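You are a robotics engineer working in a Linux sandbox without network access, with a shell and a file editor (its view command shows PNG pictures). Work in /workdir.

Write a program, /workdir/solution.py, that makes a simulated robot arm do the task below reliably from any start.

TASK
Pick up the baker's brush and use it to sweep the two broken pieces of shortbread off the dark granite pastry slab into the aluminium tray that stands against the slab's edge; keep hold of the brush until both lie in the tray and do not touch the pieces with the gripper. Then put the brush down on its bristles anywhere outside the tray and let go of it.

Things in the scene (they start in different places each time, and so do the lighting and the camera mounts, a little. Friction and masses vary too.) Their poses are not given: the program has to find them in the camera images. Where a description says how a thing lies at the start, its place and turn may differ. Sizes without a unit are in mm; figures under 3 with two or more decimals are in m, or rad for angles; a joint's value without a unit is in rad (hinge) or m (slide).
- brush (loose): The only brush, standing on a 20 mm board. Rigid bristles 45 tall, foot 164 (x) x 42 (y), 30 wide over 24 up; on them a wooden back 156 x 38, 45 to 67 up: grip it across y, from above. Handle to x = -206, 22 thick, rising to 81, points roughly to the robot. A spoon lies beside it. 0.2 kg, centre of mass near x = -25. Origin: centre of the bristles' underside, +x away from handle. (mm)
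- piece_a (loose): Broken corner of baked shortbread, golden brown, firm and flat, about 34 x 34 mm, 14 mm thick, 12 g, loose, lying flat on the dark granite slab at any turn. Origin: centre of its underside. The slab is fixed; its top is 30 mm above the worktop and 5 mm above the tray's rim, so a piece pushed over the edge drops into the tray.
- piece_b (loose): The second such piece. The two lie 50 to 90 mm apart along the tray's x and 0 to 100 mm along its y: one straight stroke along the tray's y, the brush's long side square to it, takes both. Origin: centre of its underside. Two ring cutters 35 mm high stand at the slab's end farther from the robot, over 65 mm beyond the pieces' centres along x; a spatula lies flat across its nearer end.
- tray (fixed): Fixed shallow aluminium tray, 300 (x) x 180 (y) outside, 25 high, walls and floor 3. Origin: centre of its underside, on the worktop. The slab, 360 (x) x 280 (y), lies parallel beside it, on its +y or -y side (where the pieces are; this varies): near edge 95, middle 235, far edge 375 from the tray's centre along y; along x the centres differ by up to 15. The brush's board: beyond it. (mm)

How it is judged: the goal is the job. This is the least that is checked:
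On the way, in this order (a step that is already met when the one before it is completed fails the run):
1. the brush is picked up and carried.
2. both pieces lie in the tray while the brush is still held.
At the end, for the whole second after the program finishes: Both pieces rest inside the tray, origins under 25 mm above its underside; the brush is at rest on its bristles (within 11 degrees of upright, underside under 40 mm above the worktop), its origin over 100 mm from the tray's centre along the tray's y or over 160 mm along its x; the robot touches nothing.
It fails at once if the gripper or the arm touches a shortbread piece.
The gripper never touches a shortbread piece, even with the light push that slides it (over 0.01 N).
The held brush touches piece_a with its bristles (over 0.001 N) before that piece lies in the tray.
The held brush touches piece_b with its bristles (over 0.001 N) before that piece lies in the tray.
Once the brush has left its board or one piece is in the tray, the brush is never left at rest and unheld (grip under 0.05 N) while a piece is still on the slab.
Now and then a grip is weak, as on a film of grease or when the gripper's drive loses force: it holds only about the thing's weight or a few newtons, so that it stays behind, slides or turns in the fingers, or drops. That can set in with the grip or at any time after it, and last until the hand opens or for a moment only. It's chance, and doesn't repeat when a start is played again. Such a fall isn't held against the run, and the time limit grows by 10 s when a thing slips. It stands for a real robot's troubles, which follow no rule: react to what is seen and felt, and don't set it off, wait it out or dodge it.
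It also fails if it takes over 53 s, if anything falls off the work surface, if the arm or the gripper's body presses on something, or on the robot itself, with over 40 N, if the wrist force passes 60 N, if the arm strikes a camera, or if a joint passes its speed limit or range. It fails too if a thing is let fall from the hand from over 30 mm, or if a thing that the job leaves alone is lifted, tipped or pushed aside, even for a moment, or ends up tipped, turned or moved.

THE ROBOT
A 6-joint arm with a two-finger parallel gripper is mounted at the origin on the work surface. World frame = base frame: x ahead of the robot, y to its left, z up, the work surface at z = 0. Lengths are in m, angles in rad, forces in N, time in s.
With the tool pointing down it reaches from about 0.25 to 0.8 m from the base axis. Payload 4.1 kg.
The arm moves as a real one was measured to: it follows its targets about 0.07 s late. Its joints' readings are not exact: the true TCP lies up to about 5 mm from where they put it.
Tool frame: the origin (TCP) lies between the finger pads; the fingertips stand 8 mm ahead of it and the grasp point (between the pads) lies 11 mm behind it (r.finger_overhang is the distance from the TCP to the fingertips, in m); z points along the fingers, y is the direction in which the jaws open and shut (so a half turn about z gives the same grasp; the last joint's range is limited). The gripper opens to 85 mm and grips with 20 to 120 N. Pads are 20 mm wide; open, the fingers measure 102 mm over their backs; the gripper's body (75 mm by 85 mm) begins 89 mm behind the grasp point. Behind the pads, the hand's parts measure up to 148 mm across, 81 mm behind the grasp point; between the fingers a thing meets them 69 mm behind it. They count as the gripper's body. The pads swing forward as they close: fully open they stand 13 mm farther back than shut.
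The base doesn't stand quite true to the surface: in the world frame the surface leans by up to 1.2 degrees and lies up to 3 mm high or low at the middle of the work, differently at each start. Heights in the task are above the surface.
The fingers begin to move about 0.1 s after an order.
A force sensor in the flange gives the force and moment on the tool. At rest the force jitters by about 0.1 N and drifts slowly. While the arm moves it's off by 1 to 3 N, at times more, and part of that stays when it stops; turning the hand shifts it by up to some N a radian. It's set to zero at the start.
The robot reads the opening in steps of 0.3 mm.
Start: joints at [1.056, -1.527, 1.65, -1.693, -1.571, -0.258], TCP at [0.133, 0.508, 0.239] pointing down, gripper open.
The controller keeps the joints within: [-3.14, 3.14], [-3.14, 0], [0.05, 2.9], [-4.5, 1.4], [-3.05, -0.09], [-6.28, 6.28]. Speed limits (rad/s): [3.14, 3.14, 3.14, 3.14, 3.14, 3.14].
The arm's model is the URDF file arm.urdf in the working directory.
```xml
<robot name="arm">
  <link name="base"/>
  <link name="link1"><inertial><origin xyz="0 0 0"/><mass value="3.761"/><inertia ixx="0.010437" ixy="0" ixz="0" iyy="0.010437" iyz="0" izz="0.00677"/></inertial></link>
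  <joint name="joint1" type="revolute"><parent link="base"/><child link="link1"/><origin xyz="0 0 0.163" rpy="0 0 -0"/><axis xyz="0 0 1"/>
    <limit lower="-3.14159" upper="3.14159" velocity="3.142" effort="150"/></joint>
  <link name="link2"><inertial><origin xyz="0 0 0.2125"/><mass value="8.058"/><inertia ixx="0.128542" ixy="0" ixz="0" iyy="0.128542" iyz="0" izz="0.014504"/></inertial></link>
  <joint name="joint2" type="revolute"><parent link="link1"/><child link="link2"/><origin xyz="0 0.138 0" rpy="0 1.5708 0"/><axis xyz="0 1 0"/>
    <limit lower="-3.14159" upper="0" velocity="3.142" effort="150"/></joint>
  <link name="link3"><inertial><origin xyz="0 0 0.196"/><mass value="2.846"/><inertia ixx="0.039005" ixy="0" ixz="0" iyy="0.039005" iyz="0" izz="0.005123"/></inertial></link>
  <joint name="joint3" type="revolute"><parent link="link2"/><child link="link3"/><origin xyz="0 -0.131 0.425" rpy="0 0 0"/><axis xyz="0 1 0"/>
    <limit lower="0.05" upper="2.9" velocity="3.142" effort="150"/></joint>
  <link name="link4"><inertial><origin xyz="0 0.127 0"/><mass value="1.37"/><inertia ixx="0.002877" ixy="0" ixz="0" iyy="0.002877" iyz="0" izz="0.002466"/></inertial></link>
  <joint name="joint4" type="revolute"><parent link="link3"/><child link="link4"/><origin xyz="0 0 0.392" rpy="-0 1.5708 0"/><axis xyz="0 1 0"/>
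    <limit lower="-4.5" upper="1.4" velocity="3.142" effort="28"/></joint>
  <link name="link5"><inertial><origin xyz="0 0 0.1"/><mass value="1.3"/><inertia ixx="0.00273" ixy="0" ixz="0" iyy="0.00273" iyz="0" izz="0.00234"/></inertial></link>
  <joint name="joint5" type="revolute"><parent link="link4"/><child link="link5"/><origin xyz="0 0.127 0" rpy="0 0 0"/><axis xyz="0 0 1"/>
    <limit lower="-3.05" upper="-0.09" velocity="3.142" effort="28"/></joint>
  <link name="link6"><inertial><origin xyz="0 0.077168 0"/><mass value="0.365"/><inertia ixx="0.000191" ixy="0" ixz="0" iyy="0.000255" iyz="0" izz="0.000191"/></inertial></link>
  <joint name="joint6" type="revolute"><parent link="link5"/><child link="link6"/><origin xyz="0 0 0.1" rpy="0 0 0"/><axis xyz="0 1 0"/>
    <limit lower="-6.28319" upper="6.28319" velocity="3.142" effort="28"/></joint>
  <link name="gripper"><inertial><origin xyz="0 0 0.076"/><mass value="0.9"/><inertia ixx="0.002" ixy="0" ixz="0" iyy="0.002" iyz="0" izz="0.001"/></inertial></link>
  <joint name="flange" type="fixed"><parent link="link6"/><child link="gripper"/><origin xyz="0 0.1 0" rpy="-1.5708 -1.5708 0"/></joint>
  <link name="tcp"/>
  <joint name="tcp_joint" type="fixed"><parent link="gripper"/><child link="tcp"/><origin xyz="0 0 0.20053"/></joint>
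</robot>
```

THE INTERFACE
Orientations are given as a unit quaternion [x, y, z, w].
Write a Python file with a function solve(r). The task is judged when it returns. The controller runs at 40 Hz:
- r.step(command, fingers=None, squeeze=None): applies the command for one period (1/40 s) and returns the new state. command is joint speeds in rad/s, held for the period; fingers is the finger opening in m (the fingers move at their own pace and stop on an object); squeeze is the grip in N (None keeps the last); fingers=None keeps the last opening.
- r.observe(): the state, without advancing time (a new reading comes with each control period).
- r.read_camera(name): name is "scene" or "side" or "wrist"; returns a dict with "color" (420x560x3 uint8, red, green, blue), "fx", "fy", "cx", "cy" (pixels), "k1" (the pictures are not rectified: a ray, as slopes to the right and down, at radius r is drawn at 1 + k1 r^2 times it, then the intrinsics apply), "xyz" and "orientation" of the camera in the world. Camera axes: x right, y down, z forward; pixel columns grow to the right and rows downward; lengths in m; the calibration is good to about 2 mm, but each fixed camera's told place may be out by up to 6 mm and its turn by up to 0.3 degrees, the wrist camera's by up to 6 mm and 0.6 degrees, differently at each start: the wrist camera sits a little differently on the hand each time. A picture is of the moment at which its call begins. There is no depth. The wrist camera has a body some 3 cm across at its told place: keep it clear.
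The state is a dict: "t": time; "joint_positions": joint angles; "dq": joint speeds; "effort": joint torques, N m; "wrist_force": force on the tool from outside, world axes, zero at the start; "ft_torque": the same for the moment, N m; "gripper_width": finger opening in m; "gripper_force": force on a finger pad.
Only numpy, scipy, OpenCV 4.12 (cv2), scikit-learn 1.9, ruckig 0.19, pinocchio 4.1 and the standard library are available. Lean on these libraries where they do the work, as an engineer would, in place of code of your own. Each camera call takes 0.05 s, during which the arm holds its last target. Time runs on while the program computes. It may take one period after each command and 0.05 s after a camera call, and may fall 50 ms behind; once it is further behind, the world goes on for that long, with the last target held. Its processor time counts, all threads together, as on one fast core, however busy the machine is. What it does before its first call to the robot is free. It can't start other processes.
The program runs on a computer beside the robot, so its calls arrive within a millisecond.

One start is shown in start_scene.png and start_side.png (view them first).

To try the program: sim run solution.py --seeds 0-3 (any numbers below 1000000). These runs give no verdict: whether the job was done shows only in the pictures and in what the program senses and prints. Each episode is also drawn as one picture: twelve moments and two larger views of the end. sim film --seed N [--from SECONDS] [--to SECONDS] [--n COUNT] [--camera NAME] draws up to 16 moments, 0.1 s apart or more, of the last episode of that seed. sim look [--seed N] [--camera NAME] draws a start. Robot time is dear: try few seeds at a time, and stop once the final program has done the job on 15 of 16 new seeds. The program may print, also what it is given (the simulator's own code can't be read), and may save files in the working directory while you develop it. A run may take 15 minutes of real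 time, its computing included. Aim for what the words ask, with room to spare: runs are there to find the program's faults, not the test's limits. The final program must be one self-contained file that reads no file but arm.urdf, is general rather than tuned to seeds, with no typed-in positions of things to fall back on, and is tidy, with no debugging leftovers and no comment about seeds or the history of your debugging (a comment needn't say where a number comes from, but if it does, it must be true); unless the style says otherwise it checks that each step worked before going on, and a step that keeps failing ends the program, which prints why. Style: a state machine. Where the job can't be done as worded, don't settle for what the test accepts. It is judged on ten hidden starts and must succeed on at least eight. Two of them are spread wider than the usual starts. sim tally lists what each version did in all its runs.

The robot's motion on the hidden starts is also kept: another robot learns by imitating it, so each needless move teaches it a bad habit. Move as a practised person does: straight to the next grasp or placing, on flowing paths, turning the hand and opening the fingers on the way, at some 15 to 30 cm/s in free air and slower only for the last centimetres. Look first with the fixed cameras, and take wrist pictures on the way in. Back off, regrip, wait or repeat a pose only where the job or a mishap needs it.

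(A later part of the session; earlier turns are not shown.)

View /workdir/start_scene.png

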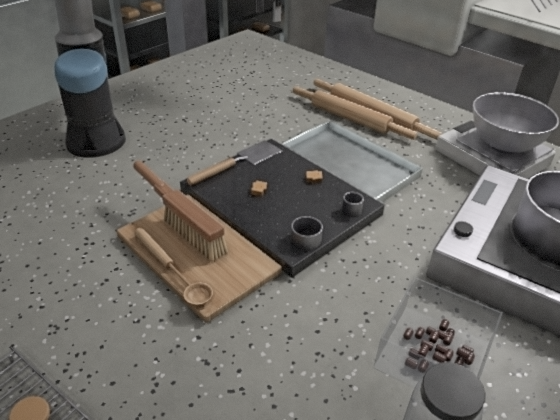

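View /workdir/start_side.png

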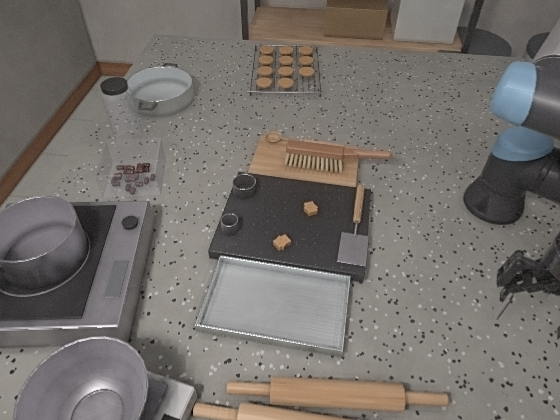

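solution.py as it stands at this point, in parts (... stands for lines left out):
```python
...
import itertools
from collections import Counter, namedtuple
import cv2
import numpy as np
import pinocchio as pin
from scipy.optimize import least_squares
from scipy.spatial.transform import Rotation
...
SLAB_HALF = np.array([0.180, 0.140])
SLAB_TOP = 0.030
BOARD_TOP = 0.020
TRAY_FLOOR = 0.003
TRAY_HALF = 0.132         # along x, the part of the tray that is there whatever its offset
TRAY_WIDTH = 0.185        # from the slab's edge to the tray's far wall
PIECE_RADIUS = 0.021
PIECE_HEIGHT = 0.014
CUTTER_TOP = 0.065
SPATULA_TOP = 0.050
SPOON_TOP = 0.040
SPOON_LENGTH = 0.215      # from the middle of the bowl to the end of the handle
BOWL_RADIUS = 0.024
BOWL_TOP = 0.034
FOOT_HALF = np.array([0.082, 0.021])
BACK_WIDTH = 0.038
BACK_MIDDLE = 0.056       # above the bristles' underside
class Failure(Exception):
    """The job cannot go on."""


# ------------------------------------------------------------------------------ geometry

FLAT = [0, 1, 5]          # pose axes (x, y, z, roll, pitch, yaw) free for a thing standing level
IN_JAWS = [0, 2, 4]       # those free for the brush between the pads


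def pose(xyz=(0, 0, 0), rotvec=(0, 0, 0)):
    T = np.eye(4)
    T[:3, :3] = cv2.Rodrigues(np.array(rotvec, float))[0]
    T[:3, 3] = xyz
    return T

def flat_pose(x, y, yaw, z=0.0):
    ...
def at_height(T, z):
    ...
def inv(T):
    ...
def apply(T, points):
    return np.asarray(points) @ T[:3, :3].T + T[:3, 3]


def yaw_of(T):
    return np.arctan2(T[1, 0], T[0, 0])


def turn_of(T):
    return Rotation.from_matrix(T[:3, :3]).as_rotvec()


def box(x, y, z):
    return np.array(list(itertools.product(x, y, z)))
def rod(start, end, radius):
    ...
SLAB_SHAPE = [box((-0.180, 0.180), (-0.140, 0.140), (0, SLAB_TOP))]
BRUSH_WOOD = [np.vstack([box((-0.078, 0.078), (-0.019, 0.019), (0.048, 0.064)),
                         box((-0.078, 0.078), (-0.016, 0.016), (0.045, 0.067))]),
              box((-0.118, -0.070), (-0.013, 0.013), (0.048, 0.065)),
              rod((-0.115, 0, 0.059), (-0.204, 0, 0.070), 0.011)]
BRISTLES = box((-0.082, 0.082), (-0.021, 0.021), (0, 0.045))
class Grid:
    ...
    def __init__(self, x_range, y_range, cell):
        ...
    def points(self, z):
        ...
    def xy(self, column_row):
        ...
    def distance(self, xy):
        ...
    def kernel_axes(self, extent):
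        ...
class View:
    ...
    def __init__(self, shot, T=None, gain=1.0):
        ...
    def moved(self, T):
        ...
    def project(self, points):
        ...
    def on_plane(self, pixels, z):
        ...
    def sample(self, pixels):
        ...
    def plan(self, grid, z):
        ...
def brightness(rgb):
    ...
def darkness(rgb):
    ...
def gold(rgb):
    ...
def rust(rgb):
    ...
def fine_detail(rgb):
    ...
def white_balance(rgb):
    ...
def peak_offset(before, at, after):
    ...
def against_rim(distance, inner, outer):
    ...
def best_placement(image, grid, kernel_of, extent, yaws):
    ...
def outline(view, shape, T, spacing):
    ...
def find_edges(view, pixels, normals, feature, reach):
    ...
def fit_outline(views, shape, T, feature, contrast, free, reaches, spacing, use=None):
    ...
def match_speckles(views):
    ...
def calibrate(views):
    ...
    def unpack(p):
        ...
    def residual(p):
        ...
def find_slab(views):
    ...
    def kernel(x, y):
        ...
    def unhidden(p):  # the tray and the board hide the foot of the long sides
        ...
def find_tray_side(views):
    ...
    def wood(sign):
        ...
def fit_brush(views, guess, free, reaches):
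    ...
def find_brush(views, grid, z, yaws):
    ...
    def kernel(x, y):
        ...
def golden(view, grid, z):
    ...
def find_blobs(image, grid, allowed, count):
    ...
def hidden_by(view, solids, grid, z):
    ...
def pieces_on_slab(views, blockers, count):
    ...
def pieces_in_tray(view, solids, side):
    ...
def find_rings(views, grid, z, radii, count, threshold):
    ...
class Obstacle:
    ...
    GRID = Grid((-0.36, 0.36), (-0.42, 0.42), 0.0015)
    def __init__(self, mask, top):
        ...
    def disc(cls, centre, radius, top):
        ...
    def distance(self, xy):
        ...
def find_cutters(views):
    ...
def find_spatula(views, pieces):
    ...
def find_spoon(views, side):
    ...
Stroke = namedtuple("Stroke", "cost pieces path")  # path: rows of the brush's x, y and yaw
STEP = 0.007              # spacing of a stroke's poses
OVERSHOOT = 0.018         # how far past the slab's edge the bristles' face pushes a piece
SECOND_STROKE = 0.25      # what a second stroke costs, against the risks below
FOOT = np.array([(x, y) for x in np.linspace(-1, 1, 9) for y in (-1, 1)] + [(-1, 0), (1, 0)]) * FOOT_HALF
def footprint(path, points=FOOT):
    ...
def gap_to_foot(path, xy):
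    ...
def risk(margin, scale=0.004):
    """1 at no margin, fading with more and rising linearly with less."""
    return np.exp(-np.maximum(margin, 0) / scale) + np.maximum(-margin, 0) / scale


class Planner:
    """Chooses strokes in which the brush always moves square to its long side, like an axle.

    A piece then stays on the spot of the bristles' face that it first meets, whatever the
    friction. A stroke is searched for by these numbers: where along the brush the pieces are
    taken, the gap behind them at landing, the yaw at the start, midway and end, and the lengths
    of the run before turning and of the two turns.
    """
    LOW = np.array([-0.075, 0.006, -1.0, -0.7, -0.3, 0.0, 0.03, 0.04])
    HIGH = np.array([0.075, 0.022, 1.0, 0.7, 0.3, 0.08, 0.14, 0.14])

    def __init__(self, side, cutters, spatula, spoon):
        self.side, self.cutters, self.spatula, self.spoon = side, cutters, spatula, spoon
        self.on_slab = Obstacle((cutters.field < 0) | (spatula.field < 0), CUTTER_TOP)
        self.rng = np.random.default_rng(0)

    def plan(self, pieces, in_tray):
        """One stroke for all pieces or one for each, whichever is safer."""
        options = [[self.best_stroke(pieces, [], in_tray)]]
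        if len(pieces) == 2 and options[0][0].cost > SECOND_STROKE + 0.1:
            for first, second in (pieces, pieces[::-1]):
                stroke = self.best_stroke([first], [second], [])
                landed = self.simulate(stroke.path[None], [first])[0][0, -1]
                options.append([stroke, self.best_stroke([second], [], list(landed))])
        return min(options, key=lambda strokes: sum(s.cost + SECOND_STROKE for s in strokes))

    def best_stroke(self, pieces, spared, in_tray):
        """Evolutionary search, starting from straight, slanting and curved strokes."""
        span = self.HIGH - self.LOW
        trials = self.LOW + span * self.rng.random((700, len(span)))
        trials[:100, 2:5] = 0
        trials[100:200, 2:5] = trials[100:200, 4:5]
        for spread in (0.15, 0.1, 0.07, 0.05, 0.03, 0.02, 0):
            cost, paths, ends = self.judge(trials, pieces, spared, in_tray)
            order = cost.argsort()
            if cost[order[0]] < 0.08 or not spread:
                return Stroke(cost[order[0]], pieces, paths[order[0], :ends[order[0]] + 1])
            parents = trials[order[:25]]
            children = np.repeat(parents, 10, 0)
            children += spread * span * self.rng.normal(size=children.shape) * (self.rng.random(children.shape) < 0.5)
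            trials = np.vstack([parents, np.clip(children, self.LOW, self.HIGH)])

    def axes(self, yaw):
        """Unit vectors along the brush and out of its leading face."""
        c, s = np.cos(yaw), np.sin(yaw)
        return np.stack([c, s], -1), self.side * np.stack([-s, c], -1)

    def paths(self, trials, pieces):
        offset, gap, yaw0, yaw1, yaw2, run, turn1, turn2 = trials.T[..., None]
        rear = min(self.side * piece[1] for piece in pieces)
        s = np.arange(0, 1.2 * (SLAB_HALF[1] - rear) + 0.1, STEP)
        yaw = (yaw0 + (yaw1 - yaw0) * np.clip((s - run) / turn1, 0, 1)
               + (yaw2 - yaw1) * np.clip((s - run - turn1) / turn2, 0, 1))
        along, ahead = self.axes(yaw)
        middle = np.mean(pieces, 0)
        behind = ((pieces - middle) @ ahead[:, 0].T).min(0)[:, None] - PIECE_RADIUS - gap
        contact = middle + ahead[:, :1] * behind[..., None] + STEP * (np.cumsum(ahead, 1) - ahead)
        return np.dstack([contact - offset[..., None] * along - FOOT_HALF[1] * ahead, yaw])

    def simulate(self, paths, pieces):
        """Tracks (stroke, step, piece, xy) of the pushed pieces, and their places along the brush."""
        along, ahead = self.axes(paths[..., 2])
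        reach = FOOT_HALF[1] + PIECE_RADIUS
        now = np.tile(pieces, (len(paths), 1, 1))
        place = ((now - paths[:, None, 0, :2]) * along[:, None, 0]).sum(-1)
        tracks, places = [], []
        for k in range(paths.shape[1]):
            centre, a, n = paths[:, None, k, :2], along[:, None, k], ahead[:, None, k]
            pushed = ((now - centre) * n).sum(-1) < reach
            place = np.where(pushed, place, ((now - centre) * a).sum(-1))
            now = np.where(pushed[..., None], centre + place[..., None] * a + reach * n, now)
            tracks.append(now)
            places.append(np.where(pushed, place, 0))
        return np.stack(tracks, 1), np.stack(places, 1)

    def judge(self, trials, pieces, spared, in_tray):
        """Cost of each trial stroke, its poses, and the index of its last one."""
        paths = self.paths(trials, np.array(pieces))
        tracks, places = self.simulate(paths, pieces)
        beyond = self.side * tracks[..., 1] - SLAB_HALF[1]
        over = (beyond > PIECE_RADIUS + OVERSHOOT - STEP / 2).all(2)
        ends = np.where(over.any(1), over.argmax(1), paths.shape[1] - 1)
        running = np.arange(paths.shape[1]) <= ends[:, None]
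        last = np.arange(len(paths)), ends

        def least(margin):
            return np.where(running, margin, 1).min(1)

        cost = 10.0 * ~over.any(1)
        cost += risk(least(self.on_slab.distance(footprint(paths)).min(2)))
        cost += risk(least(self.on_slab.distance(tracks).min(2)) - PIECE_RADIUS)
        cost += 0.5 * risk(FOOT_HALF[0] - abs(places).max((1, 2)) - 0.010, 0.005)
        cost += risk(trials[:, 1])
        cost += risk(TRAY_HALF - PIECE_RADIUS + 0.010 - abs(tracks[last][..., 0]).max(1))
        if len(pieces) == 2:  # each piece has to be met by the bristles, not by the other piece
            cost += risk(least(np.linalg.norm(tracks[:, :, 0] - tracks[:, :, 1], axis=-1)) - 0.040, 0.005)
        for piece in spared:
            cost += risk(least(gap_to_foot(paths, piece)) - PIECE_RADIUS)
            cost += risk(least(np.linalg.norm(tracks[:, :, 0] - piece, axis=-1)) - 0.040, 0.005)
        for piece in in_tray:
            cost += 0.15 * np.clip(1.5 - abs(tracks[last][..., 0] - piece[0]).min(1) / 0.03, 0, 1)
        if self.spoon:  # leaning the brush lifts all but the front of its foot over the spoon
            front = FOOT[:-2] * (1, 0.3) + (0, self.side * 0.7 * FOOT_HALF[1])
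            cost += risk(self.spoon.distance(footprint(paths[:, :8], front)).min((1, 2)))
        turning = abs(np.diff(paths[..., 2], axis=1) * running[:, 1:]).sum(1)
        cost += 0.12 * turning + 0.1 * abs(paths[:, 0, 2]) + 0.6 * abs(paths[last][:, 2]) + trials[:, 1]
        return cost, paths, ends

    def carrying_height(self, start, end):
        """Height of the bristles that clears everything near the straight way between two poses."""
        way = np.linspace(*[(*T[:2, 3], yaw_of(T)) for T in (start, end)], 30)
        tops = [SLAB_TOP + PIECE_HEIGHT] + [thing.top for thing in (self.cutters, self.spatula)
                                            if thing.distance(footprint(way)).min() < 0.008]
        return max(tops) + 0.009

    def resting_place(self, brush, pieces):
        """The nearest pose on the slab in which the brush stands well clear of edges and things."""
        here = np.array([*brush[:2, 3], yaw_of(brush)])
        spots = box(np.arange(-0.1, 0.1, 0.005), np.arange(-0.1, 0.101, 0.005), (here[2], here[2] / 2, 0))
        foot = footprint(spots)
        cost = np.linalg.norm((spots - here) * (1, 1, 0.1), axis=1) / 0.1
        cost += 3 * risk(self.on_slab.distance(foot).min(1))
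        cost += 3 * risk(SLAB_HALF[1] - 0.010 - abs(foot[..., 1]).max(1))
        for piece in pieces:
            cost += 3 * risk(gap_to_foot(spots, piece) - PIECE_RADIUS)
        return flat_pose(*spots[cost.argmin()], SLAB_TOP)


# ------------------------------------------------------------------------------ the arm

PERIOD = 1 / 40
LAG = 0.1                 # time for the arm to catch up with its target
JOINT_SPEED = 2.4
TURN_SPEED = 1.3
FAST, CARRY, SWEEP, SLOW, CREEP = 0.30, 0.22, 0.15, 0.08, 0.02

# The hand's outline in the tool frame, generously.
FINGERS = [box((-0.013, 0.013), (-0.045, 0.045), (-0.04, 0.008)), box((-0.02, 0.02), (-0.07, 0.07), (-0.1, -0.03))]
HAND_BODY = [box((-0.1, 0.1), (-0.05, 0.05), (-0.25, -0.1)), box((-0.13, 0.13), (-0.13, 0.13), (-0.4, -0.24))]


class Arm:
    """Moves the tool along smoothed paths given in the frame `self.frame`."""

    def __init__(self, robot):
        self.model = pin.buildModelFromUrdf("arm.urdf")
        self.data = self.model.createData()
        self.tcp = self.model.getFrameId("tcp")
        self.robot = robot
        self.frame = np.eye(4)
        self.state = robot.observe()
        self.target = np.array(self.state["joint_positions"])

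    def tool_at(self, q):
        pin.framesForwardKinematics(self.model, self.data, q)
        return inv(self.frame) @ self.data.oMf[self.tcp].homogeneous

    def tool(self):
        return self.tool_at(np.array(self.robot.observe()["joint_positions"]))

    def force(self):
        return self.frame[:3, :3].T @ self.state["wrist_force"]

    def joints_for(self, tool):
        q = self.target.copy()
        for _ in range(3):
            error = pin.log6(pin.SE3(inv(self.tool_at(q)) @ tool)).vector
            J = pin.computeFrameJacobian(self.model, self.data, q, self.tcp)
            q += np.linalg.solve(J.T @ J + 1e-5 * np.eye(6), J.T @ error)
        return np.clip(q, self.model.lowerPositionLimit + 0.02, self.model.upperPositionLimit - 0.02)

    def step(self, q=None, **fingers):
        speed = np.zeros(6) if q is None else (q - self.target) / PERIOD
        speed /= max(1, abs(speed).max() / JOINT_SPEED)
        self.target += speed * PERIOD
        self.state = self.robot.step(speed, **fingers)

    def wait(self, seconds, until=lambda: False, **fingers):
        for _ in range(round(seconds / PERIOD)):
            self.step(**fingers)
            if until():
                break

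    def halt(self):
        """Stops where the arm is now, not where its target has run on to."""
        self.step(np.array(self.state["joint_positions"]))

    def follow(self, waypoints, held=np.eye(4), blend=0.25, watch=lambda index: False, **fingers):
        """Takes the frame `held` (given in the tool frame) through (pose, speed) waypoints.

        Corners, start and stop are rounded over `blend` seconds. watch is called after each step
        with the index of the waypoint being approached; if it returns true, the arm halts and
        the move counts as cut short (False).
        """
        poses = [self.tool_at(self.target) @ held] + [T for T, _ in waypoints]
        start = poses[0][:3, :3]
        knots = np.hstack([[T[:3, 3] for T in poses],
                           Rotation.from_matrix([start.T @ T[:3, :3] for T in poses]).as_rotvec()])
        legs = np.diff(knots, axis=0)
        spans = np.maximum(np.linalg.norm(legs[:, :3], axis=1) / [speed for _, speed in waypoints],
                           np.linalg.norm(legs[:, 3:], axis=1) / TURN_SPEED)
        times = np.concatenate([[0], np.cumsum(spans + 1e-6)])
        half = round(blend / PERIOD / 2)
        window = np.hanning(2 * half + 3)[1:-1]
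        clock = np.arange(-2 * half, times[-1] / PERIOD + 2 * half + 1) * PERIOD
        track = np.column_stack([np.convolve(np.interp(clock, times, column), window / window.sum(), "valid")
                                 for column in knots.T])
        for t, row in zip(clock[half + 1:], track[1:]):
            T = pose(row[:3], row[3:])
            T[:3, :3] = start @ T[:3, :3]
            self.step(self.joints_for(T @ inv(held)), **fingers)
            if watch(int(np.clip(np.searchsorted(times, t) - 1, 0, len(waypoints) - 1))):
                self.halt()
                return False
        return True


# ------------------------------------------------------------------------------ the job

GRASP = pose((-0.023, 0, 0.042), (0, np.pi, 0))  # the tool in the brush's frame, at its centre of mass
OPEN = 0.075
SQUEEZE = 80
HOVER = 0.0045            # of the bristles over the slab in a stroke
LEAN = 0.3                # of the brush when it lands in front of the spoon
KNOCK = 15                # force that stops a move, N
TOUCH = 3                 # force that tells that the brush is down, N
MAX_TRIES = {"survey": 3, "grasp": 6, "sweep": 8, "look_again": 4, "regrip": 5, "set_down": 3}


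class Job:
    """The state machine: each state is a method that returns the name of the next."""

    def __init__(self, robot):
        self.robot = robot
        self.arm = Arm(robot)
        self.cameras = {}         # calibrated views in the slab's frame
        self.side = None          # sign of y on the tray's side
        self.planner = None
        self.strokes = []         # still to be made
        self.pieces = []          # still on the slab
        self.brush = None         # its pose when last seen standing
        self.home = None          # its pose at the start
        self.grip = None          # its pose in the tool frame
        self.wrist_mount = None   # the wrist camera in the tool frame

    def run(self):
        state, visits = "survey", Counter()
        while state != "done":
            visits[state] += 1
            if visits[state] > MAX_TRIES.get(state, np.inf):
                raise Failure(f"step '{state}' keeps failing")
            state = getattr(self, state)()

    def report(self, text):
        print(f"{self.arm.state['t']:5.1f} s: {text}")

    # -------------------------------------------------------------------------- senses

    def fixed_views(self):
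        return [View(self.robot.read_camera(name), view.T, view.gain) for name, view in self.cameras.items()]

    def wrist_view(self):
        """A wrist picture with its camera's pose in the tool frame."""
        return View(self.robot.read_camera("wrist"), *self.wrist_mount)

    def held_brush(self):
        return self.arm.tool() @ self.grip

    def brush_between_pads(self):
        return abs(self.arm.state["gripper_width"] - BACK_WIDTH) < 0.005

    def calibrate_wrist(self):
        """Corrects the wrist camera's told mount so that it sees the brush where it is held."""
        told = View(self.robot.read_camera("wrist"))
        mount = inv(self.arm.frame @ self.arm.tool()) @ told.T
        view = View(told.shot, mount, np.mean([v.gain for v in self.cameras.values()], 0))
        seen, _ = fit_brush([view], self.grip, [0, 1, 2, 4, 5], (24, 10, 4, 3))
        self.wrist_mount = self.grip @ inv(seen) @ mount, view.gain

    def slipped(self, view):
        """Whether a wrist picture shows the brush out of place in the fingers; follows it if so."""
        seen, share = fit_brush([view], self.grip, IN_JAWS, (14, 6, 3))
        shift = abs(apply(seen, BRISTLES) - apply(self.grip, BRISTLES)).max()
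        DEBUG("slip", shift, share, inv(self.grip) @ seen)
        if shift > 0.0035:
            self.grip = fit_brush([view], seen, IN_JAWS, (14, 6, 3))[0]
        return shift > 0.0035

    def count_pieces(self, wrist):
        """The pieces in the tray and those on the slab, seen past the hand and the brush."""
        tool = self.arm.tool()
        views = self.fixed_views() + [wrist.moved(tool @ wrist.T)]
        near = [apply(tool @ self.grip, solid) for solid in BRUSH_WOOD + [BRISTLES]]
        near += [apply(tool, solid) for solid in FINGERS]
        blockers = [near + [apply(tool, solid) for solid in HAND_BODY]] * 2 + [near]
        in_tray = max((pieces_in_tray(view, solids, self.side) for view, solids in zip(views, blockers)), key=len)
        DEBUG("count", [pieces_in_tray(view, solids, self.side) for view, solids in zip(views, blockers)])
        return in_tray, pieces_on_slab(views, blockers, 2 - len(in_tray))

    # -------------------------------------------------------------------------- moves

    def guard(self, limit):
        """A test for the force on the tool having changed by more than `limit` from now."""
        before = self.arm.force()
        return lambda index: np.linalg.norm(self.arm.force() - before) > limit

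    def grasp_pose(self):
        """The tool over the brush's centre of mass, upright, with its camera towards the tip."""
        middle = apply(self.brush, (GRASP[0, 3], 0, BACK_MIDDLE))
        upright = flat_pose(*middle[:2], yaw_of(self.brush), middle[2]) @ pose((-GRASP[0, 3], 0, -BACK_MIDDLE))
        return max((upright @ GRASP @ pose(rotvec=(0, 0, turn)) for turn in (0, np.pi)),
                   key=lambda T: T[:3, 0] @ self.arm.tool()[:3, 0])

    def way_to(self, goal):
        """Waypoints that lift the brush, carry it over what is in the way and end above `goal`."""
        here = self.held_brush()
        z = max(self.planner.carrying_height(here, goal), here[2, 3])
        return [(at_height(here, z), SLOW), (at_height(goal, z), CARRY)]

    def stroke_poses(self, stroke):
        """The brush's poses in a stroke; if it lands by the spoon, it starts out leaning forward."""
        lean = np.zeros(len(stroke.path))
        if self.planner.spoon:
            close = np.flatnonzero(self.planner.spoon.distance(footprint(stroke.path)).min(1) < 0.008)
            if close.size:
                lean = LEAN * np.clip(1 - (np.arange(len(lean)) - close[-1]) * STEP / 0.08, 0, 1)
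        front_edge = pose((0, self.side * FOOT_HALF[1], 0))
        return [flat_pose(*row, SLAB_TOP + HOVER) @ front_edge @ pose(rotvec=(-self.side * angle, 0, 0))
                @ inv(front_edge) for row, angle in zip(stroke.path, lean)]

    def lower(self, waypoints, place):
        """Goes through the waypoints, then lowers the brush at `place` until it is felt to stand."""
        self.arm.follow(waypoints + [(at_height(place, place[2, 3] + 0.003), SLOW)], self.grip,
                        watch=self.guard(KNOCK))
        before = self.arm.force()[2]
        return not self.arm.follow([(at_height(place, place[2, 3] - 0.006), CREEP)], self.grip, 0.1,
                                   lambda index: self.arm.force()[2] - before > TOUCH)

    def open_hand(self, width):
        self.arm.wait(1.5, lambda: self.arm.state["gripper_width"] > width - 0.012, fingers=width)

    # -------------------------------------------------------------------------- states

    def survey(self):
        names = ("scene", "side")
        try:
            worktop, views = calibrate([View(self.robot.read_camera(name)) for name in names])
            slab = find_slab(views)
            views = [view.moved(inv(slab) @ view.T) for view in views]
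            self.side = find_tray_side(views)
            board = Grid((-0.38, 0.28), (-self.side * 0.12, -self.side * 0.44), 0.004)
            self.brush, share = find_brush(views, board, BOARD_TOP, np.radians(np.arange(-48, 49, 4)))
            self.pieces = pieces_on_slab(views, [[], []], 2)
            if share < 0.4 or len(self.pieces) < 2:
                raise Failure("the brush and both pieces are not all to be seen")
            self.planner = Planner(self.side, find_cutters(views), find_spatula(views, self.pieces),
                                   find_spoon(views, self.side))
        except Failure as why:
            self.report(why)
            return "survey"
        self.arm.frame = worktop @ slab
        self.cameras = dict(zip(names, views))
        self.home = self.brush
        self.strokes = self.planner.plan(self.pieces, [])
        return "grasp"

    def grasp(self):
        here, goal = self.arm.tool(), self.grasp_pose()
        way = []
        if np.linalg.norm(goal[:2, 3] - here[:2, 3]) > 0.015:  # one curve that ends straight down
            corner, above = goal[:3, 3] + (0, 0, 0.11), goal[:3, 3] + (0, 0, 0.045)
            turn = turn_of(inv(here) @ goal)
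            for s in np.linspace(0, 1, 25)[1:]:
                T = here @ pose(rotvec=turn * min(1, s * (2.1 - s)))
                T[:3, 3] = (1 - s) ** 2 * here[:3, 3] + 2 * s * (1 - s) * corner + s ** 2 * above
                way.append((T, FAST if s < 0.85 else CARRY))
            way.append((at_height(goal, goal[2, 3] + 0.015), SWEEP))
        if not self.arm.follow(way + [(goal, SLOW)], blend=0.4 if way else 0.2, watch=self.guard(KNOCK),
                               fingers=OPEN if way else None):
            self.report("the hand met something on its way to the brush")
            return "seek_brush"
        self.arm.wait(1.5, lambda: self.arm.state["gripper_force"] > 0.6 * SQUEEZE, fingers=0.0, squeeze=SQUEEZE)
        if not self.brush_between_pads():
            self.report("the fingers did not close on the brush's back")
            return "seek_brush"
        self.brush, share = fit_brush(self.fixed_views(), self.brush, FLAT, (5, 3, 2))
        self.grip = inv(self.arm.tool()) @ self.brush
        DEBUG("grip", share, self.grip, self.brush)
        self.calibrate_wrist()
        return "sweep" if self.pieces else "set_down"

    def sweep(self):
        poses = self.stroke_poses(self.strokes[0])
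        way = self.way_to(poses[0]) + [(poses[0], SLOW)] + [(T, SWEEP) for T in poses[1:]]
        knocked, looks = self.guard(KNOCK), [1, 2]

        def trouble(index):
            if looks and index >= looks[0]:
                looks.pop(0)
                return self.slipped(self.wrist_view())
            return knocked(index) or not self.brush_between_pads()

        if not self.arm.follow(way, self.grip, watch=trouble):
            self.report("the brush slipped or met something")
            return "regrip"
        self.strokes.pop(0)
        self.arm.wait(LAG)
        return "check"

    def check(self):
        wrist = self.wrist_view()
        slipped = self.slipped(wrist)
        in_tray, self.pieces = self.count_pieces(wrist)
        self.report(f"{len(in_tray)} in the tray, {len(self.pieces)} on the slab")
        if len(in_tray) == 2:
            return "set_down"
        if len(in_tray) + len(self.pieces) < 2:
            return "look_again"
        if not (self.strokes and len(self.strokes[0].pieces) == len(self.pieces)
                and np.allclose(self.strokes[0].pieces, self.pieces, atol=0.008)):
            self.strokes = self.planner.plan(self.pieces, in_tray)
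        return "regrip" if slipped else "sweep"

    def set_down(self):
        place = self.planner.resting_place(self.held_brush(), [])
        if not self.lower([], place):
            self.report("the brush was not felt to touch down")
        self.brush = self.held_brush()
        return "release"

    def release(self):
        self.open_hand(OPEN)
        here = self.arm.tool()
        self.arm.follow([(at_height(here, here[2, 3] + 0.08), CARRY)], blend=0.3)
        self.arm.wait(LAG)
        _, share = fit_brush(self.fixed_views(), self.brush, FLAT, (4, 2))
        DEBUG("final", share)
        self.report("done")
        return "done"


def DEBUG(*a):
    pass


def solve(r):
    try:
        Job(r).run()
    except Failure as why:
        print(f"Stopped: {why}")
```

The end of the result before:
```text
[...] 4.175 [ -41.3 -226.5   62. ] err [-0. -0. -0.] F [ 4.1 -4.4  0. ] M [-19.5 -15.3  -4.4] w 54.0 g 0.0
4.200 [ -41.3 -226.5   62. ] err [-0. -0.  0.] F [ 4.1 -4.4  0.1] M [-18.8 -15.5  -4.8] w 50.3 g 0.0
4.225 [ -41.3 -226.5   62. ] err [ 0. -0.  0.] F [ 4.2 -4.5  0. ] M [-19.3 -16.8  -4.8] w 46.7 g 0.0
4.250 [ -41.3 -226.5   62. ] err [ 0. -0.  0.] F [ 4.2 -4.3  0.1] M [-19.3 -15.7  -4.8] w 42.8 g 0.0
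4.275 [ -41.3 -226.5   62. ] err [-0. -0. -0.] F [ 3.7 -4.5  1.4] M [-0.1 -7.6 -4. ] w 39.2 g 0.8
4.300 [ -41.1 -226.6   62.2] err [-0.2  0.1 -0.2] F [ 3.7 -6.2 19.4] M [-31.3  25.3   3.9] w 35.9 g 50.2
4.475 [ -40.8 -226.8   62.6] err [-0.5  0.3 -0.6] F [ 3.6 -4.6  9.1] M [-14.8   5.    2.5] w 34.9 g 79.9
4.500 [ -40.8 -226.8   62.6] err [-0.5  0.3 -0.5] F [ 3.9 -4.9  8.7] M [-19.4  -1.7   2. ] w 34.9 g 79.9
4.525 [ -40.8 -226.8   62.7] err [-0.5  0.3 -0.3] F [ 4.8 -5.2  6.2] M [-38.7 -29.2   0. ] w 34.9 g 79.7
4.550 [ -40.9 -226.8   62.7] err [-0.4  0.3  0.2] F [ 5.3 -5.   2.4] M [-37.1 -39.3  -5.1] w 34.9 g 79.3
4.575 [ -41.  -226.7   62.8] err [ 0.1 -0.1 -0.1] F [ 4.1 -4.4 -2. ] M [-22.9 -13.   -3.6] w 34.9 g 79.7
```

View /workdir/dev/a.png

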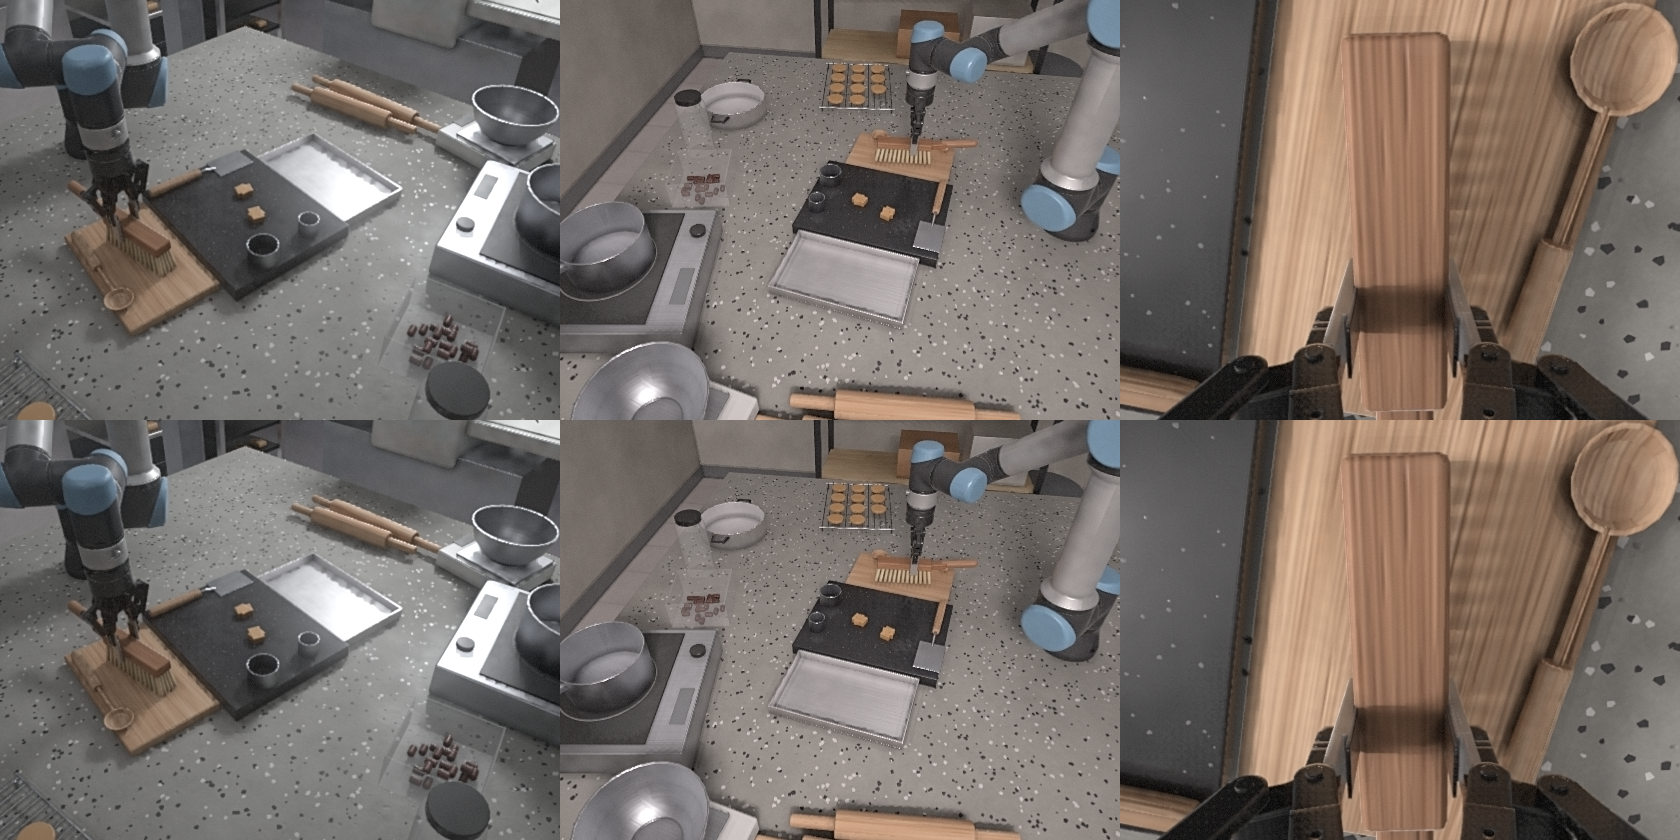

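```bash
cd /workdir/dev; python - <<'E'
s=open('part_a.py').read()
a=s.index('    def carrying_height'); b=s.index('    def resting_place')
s=s[:a]+'''    def highest_under(self, way, pieces, margin):
        """Height of the highest thing under the brush's foot in any of these poses."""
        foot = footprint(way)
        tops = [SLAB_TOP if (abs(foot) < SLAB_HALF + margin).all(-1).any() else BOARD_TOP]
        tops += [SLAB_TOP + PIECE_HEIGHT for piece in pieces if gap_to_foot(way, piece).min() < PIECE_RADIUS + margin]
        tops += [thing.top for thing in (self.cutters, self.spatula, self.spoon)
                 if thing and thing.distance(foot).min() < margin]
        return max(tops)

'''+s[b:]
s=s.replace("here = np.array([*brush[:2, 3], yaw_of(brush)])","here = x_y_yaw(brush)")
s=s.replace('''def turn_of(T)''','''def x_y_yaw(T):
    return np.array([T[0, 3], T[1, 3], yaw_of(T)])


def turn_of(T)''')
s=s.replace('''IN_JAWS = [0, 2, 4]       # those free for the brush between the pads
''','''IN_JAWS = [0, 2, 4]       # those free for the brush between the pads
NO_ROLL = [0, 1, 2, 4, 5]  # those that the brush's outline shows well
''')
open('part_a.py','w').write(s)

s=open('part_b.py').read()
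s=s.replace("0.042), (0, np.pi, 0))","0.040), (0, np.pi, 0))").replace("SQUEEZE = 80","LOOSE = 0.058             # opening that frees the brush but keeps it from falling over\nSQUEEZE = 70")
s=s.replace("[0, 1, 2, 4, 5], (24","NO_ROLL, (24")
s=s.replace('''        return abs(self.arm.state["gripper_width"] - BACK_WIDTH) < 0.005
''','''        return -0.006 < self.arm.state["gripper_width"] - BACK_WIDTH < 0.003

    def firm_grip(self):
        return self.brush_between_pads() and self.arm.state["gripper_force"] > 0.5 * SQUEEZE
''')
s=s.replace('''        self.wrist_mount = None   # the wrist camera in the tool frame
''','''        self.wrist_mount = None   # the wrist camera's pose in the tool frame, and its colour gains
        self.empty_force = None   # the force reading just before the fingers closed
''')
s=s.replace('''    def guard(self, limit):
        """A test for the force on the tool having changed by more than `limit` from now."""
        before = self.arm.force()
        return lambda index: np.linalg.norm(self.arm.force() - before) > limit

''','')
s=s.replace('''    def count_pieces''','''    def knocked(self, index=None):
        return np.linalg.norm(self.arm.force() - self.empty_force) > KNOCK

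    def count_pieces''')
s=s.replace('''        z = max(self.planner.carrying_height(here, goal), here[2, 3])
''','''        way = np.linspace(x_y_yaw(here), x_y_yaw(goal), 30)
        z = max(self.planner.highest_under(way, self.pieces, 0.008) + CLEARANCE, here[2, 3])
''')
s=s.replace("LEAN = 0.3 ","CLEARANCE = 0.011         # of the bristles over what they are carried across\nLEAN = 0.3 ")
s=s.replace('''self.grip,
                        watch=self.guard(KNOCK))''','''self.grip, watch=self.knocked)''')
a=s.index('    def grasp(self)'); 
s=s[:a]+'''    def grasp(self):
        here, goal = self.arm.tool(), self.grasp_pose()
        way = []
        if here[2, 3] > goal[2, 3] + 0.045:  # one curve that ends straight down
            above = goal[:3, 3] + (0, 0, 0.045)
            corner = np.array([*above[:2], min(above[2] + 0.065, here[2, 3])])
            turn = turn_of(inv(here) @ goal)
            for s in np.linspace(0, 1, 25)[1:]:
                T = here @ pose(rotvec=turn * min(1, s * (2.1 - s)))
                T[:3, 3] = (1 - s) ** 2 * here[:3, 3] + 2 * s * (1 - s) * corner + s ** 2 * above
                way.append((T, FAST if s < 0.85 else CARRY))
            way.append((at_height(goal, goal[2, 3] + 0.015), SWEEP))

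        def met_something(index):
            self.empty_force += 0.1 * (self.arm.force() - self.empty_force)  # follows the sensor's drift
            return self.knocked()

        self.empty_force = self.arm.force()
        if not self.arm.follow(way + [(goal, SLOW)], blend=0.4 if way else 0.15, watch=met_something,
                               fingers=OPEN if way else None):
            self.report("the hand met something on its way to the brush")
            return "seek_brush"
        self.arm.wait(0.8, self.firm_grip, fingers=0.0, squeeze=SQUEEZE)
        if not self.brush_between_pads():
            self.report("the fingers did not close on the brush's back")
            return "seek_brush"
        if not self.firm_grip():
            self.report("the grip is weak")
            self.open_hand(LOOSE)
            return "grasp"
        self.measure_grip()
        return "sweep" if self.pieces else "set_down"

    def sweep(self):
        poses = self.stroke_poses(self.strokes[0])
        way = self.way_to(poses[0]) + [(poses[0], SLOW)] + [(T, SWEEP) for T in poses[1:]]
        looks = [1, 2]  # the grip is looked at after the lift and before the landing

        def trouble(index):
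            if looks and index >= looks[0]:
                looks.pop(0)
                return self.slipped(self.wrist_view())
            held = self.firm_grip() if looks else self.brush_between_pads()
            return not held or (index > 0 and self.knocked())

        if not self.arm.follow(way, self.grip, watch=trouble):
            self.report("the brush slipped or met something")
            if not looks:
                self.strokes = []  # the pieces may have moved
            return "regrip"
        self.strokes.pop(0)
        self.arm.wait(LAG)
        return "check"

    def check(self):
        """Counts the pieces and decides on the next stroke, if one is needed."""
        wrist = self.wrist_view()
        sound = not self.slipped(wrist) and self.firm_grip()
        if not self.brush_between_pads():
            self.strokes = []
            return "seek_brush"
        in_tray, on_slab = self.count_pieces(wrist)
        self.report(f"{len(in_tray)} in the tray, {len(on_slab)} on the slab")
        if len(in_tray) + len(on_slab) < 2:
            return "look_again"
        self.pieces = on_slab
        if not on_slab:
            return "set_down"
        planned = self.strokes[0].pieces if self.strokes else []
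        if len(planned) != len(on_slab) or not np.allclose(planned, on_slab, atol=0.008):
            self.strokes = self.planner.plan(on_slab, in_tray)
        return "sweep" if sound else "regrip"

    def look_again(self):
        """Draws the brush back and up to uncover the piece that is not accounted for."""
        here = self.held_brush()
        z = max(here[2, 3], CUTTER_TOP + CLEARANCE)
        spot = flat_pose(0, np.clip(here[1, 3] - self.side * 0.09, -0.2, 0.2), 0, z)
        self.arm.follow([(at_height(here, z), SWEEP), (spot, CARRY)], self.grip, watch=self.knocked)
        self.arm.wait(LAG)
        return "check"

    def regrip(self):
        """Stands the brush on something, loosens the fingers and finds out where it is."""
        self.arm.wait(LAG)
        if not self.brush_between_pads():
            return "seek_brush"
        self.slipped(self.wrist_view())
        here = self.held_brush()
        hanging = (apply(here, BRISTLES)[:, 2].min()
                   > self.planner.highest_under(x_y_yaw(here)[None], self.pieces, -0.003) + 0.003)
        if hanging or self.side * here[1, 3] > SLAB_HALF[1] - 0.03:
            place = min(self.home, self.planner.resting_place(here, self.pieces),
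                        key=lambda T: np.linalg.norm(T[:2, 3] - here[:2, 3]))
            over_it = np.linalg.norm(place[:2, 3] - here[:2, 3]) < 0.005
            self.lower(self.way_to(place) if hanging and not over_it else [], place)
            self.slipped(self.wrist_view())
        self.brush = self.held_brush()
        self.open_hand(LOOSE)
        self.brush, share = fit_brush(self.all_views(), self.brush, NO_ROLL, (12, 6, 3))
        return "grasp" if share > SEEN else "seek_brush"

    def seek_brush(self):
        """Lifts the open hand clear and looks for the brush around it."""
        self.let_go()
        views, here = self.fixed_views(), self.arm.tool()
        around = Grid(here[0, 3] + np.array([-0.35, 0.25]), here[1, 3] + np.array([-0.2, 0.2]), 0.004)
        fits = [find_brush(views, around, z, np.radians(np.arange(-72, 73, 6))) for z in (TRAY_FLOOR, 0.025)]
        self.brush, share = max((fit_brush(views, T, NO_ROLL, (6, 4, 3)) for T, _ in fits), key=lambda fit: fit[1])
        DEBUG("seek", share, self.brush)
        if share < SEEN or self.brush[2, 3] < TRAY_FLOOR - 0.005:
            raise Failure("the brush has fallen over or is out of sight")
        return "grasp"

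    def set_down(self):
        here = self.held_brush()
        place = self.planner.resting_place(here, [])
        near = np.linalg.norm(place[:3, 3] - here[:3, 3]) < 0.09 and here[2, 3] > SLAB_TOP - 0.003
        self.lower([] if near else self.way_to(place), place)
        self.slipped(self.wrist_view())
        self.brush = self.held_brush()
        return "release"

    def release(self):
        self.let_go()
        brush, share = fit_brush(self.fixed_views(), self.brush, NO_ROLL, (6, 4, 3))
        DEBUG("final", share, brush)
        if share < SEEN or abs(brush[2, 3] - SLAB_TOP) > 0.006 or abs(brush[1, 3]) > SLAB_HALF[1] - 0.015:
            self.report("the brush does not stand where it was put")
            return "seek_brush"
        self.report("both pieces are in the tray and the brush stands on the slab")
        return "done"


def DEBUG(*a):
    pass


def solve(r):
    try:
        Job(r).run()
    except Failure as why:
        print(f"Stopped: {why}")
'''
s=s.replace('''        return "sweep" if self.pieces else "set_down"''','''        return "sweep" if self.strokes else "check"''')
s=s.replace('''    def held_brush(self)''','''    def all_views(self):
        """Pictures from the two fixed cameras and the wrist, all in the slab's frame."""
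        wrist = self.wrist_view()
        return self.fixed_views() + [wrist.moved(self.arm.tool() @ wrist.T)]

    def held_brush(self)''')
s=s.replace('''    def calibrate_wrist(self):
''','''    def measure_grip(self):
        """Finds the brush just gripped, and so its pose in the hand."""
        if self.wrist_mount is None:  # it still stands level on its board
            self.brush, share = fit_brush(self.fixed_views(), self.brush, FLAT, (5, 3, 2))
            self.grip = inv(self.arm.tool()) @ self.brush
            self.calibrate_wrist()
        else:  # the pads square and centre it as they did before
            guess = inv(self.grip) @ inv(self.arm.tool()) @ self.brush
            guess = self.grip @ pose(guess[:3, 3] * (1, 0, 1), turn_of(guess) * (0, 1, 0))
            self.grip, share = fit_brush([self.wrist_view()], guess, IN_JAWS, (14, 6, 3))
        DEBUG("grip", share, self.grip, self.brush)

    def calibrate_wrist(self):
''')
s=s.replace('''    # -------------------------------------------------------------------------- states''','''    def let_go(self):
        self.open_hand(OPEN)
        here = self.arm.tool()
        self.arm.follow([(at_height(here, max(here[2, 3], CLEAR_HEIGHT)), CARRY)], blend=0.3)
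        self.arm.wait(LAG)

    # -------------------------------------------------------------------------- states''')
s=s.replace('''MAX_TRIES = {"survey": 3, "grasp": 6, "sweep": 8, "look_again": 4, "regrip": 5, "set_down": 3}''','''CLEAR_HEIGHT = 0.14       # of the tool, for the fingers to be clear of the brush
SEEN = 0.35               # share of the brush's outline that must fit for it to count as found
MAX_TRIES = {"survey": 3, "grasp": 6, "sweep": 8, "look_again": 3, "regrip": 5, "seek_brush": 4, "set_down": 3}''')
s=s.replace("share < 0.4 or len","share < SEEN or len")
open('part_b.py','w').write(s)
E
cat part_a.py part_b.py > ../solution.py; cd ..; sim run dev/wrap.py --seeds 0
```

```text
seed 0: ran (11.04 s, 0.34 s of it while the program computed)
  peaks (forces smoothed over 0.04 s; joint_speed as a share of its limit): {'wrist_N': 10.05, 'joint_speed': 0.32}
  printed:
        4.34 grip 0.6632 [21.9  0.9 40.6][-179.9   -0.    -0.1] [ -19.3 -222.8   20. ][ 0.   0.  12.8]
        4.79 slip 0.0005 0.1759 [ 0.1  0.  -0.3][ 0.  -0.1 -0. ]
        5.62 slip 0.0029 0.2966 [1.1 0.  1.4][-0. -1. -0.]
        7.24 slip 0.0051 0.2526 [-1.1  0.  -1.5][0.  2.5 0. ]
        7.34 count [array([ 53.6, 205.7]), array([ 47.5, 204.7, -41.8, 179.1]), array([ 59.6, 207.9])]
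      7.2 s: 2 in the tray, 0 on the slab
        8.47 slip 0.0013 0.2455 [-0.8  0.   0.3][-0.   0.7  0. ]
        9.59 final 0.8384 [-1.6 86.5 30.9][ 0.   0.5 -0. ]
      9.5 s: both pieces are in the tray and the brush stands on the slab
    states survey@0.0 grasp@0.4 sweep@4.3 check@7.2 set_down@7.3 release@8.5
    log 215497957
seed 0 drawn, picture: /workdir/pics/film_52_0.png
1 run
```

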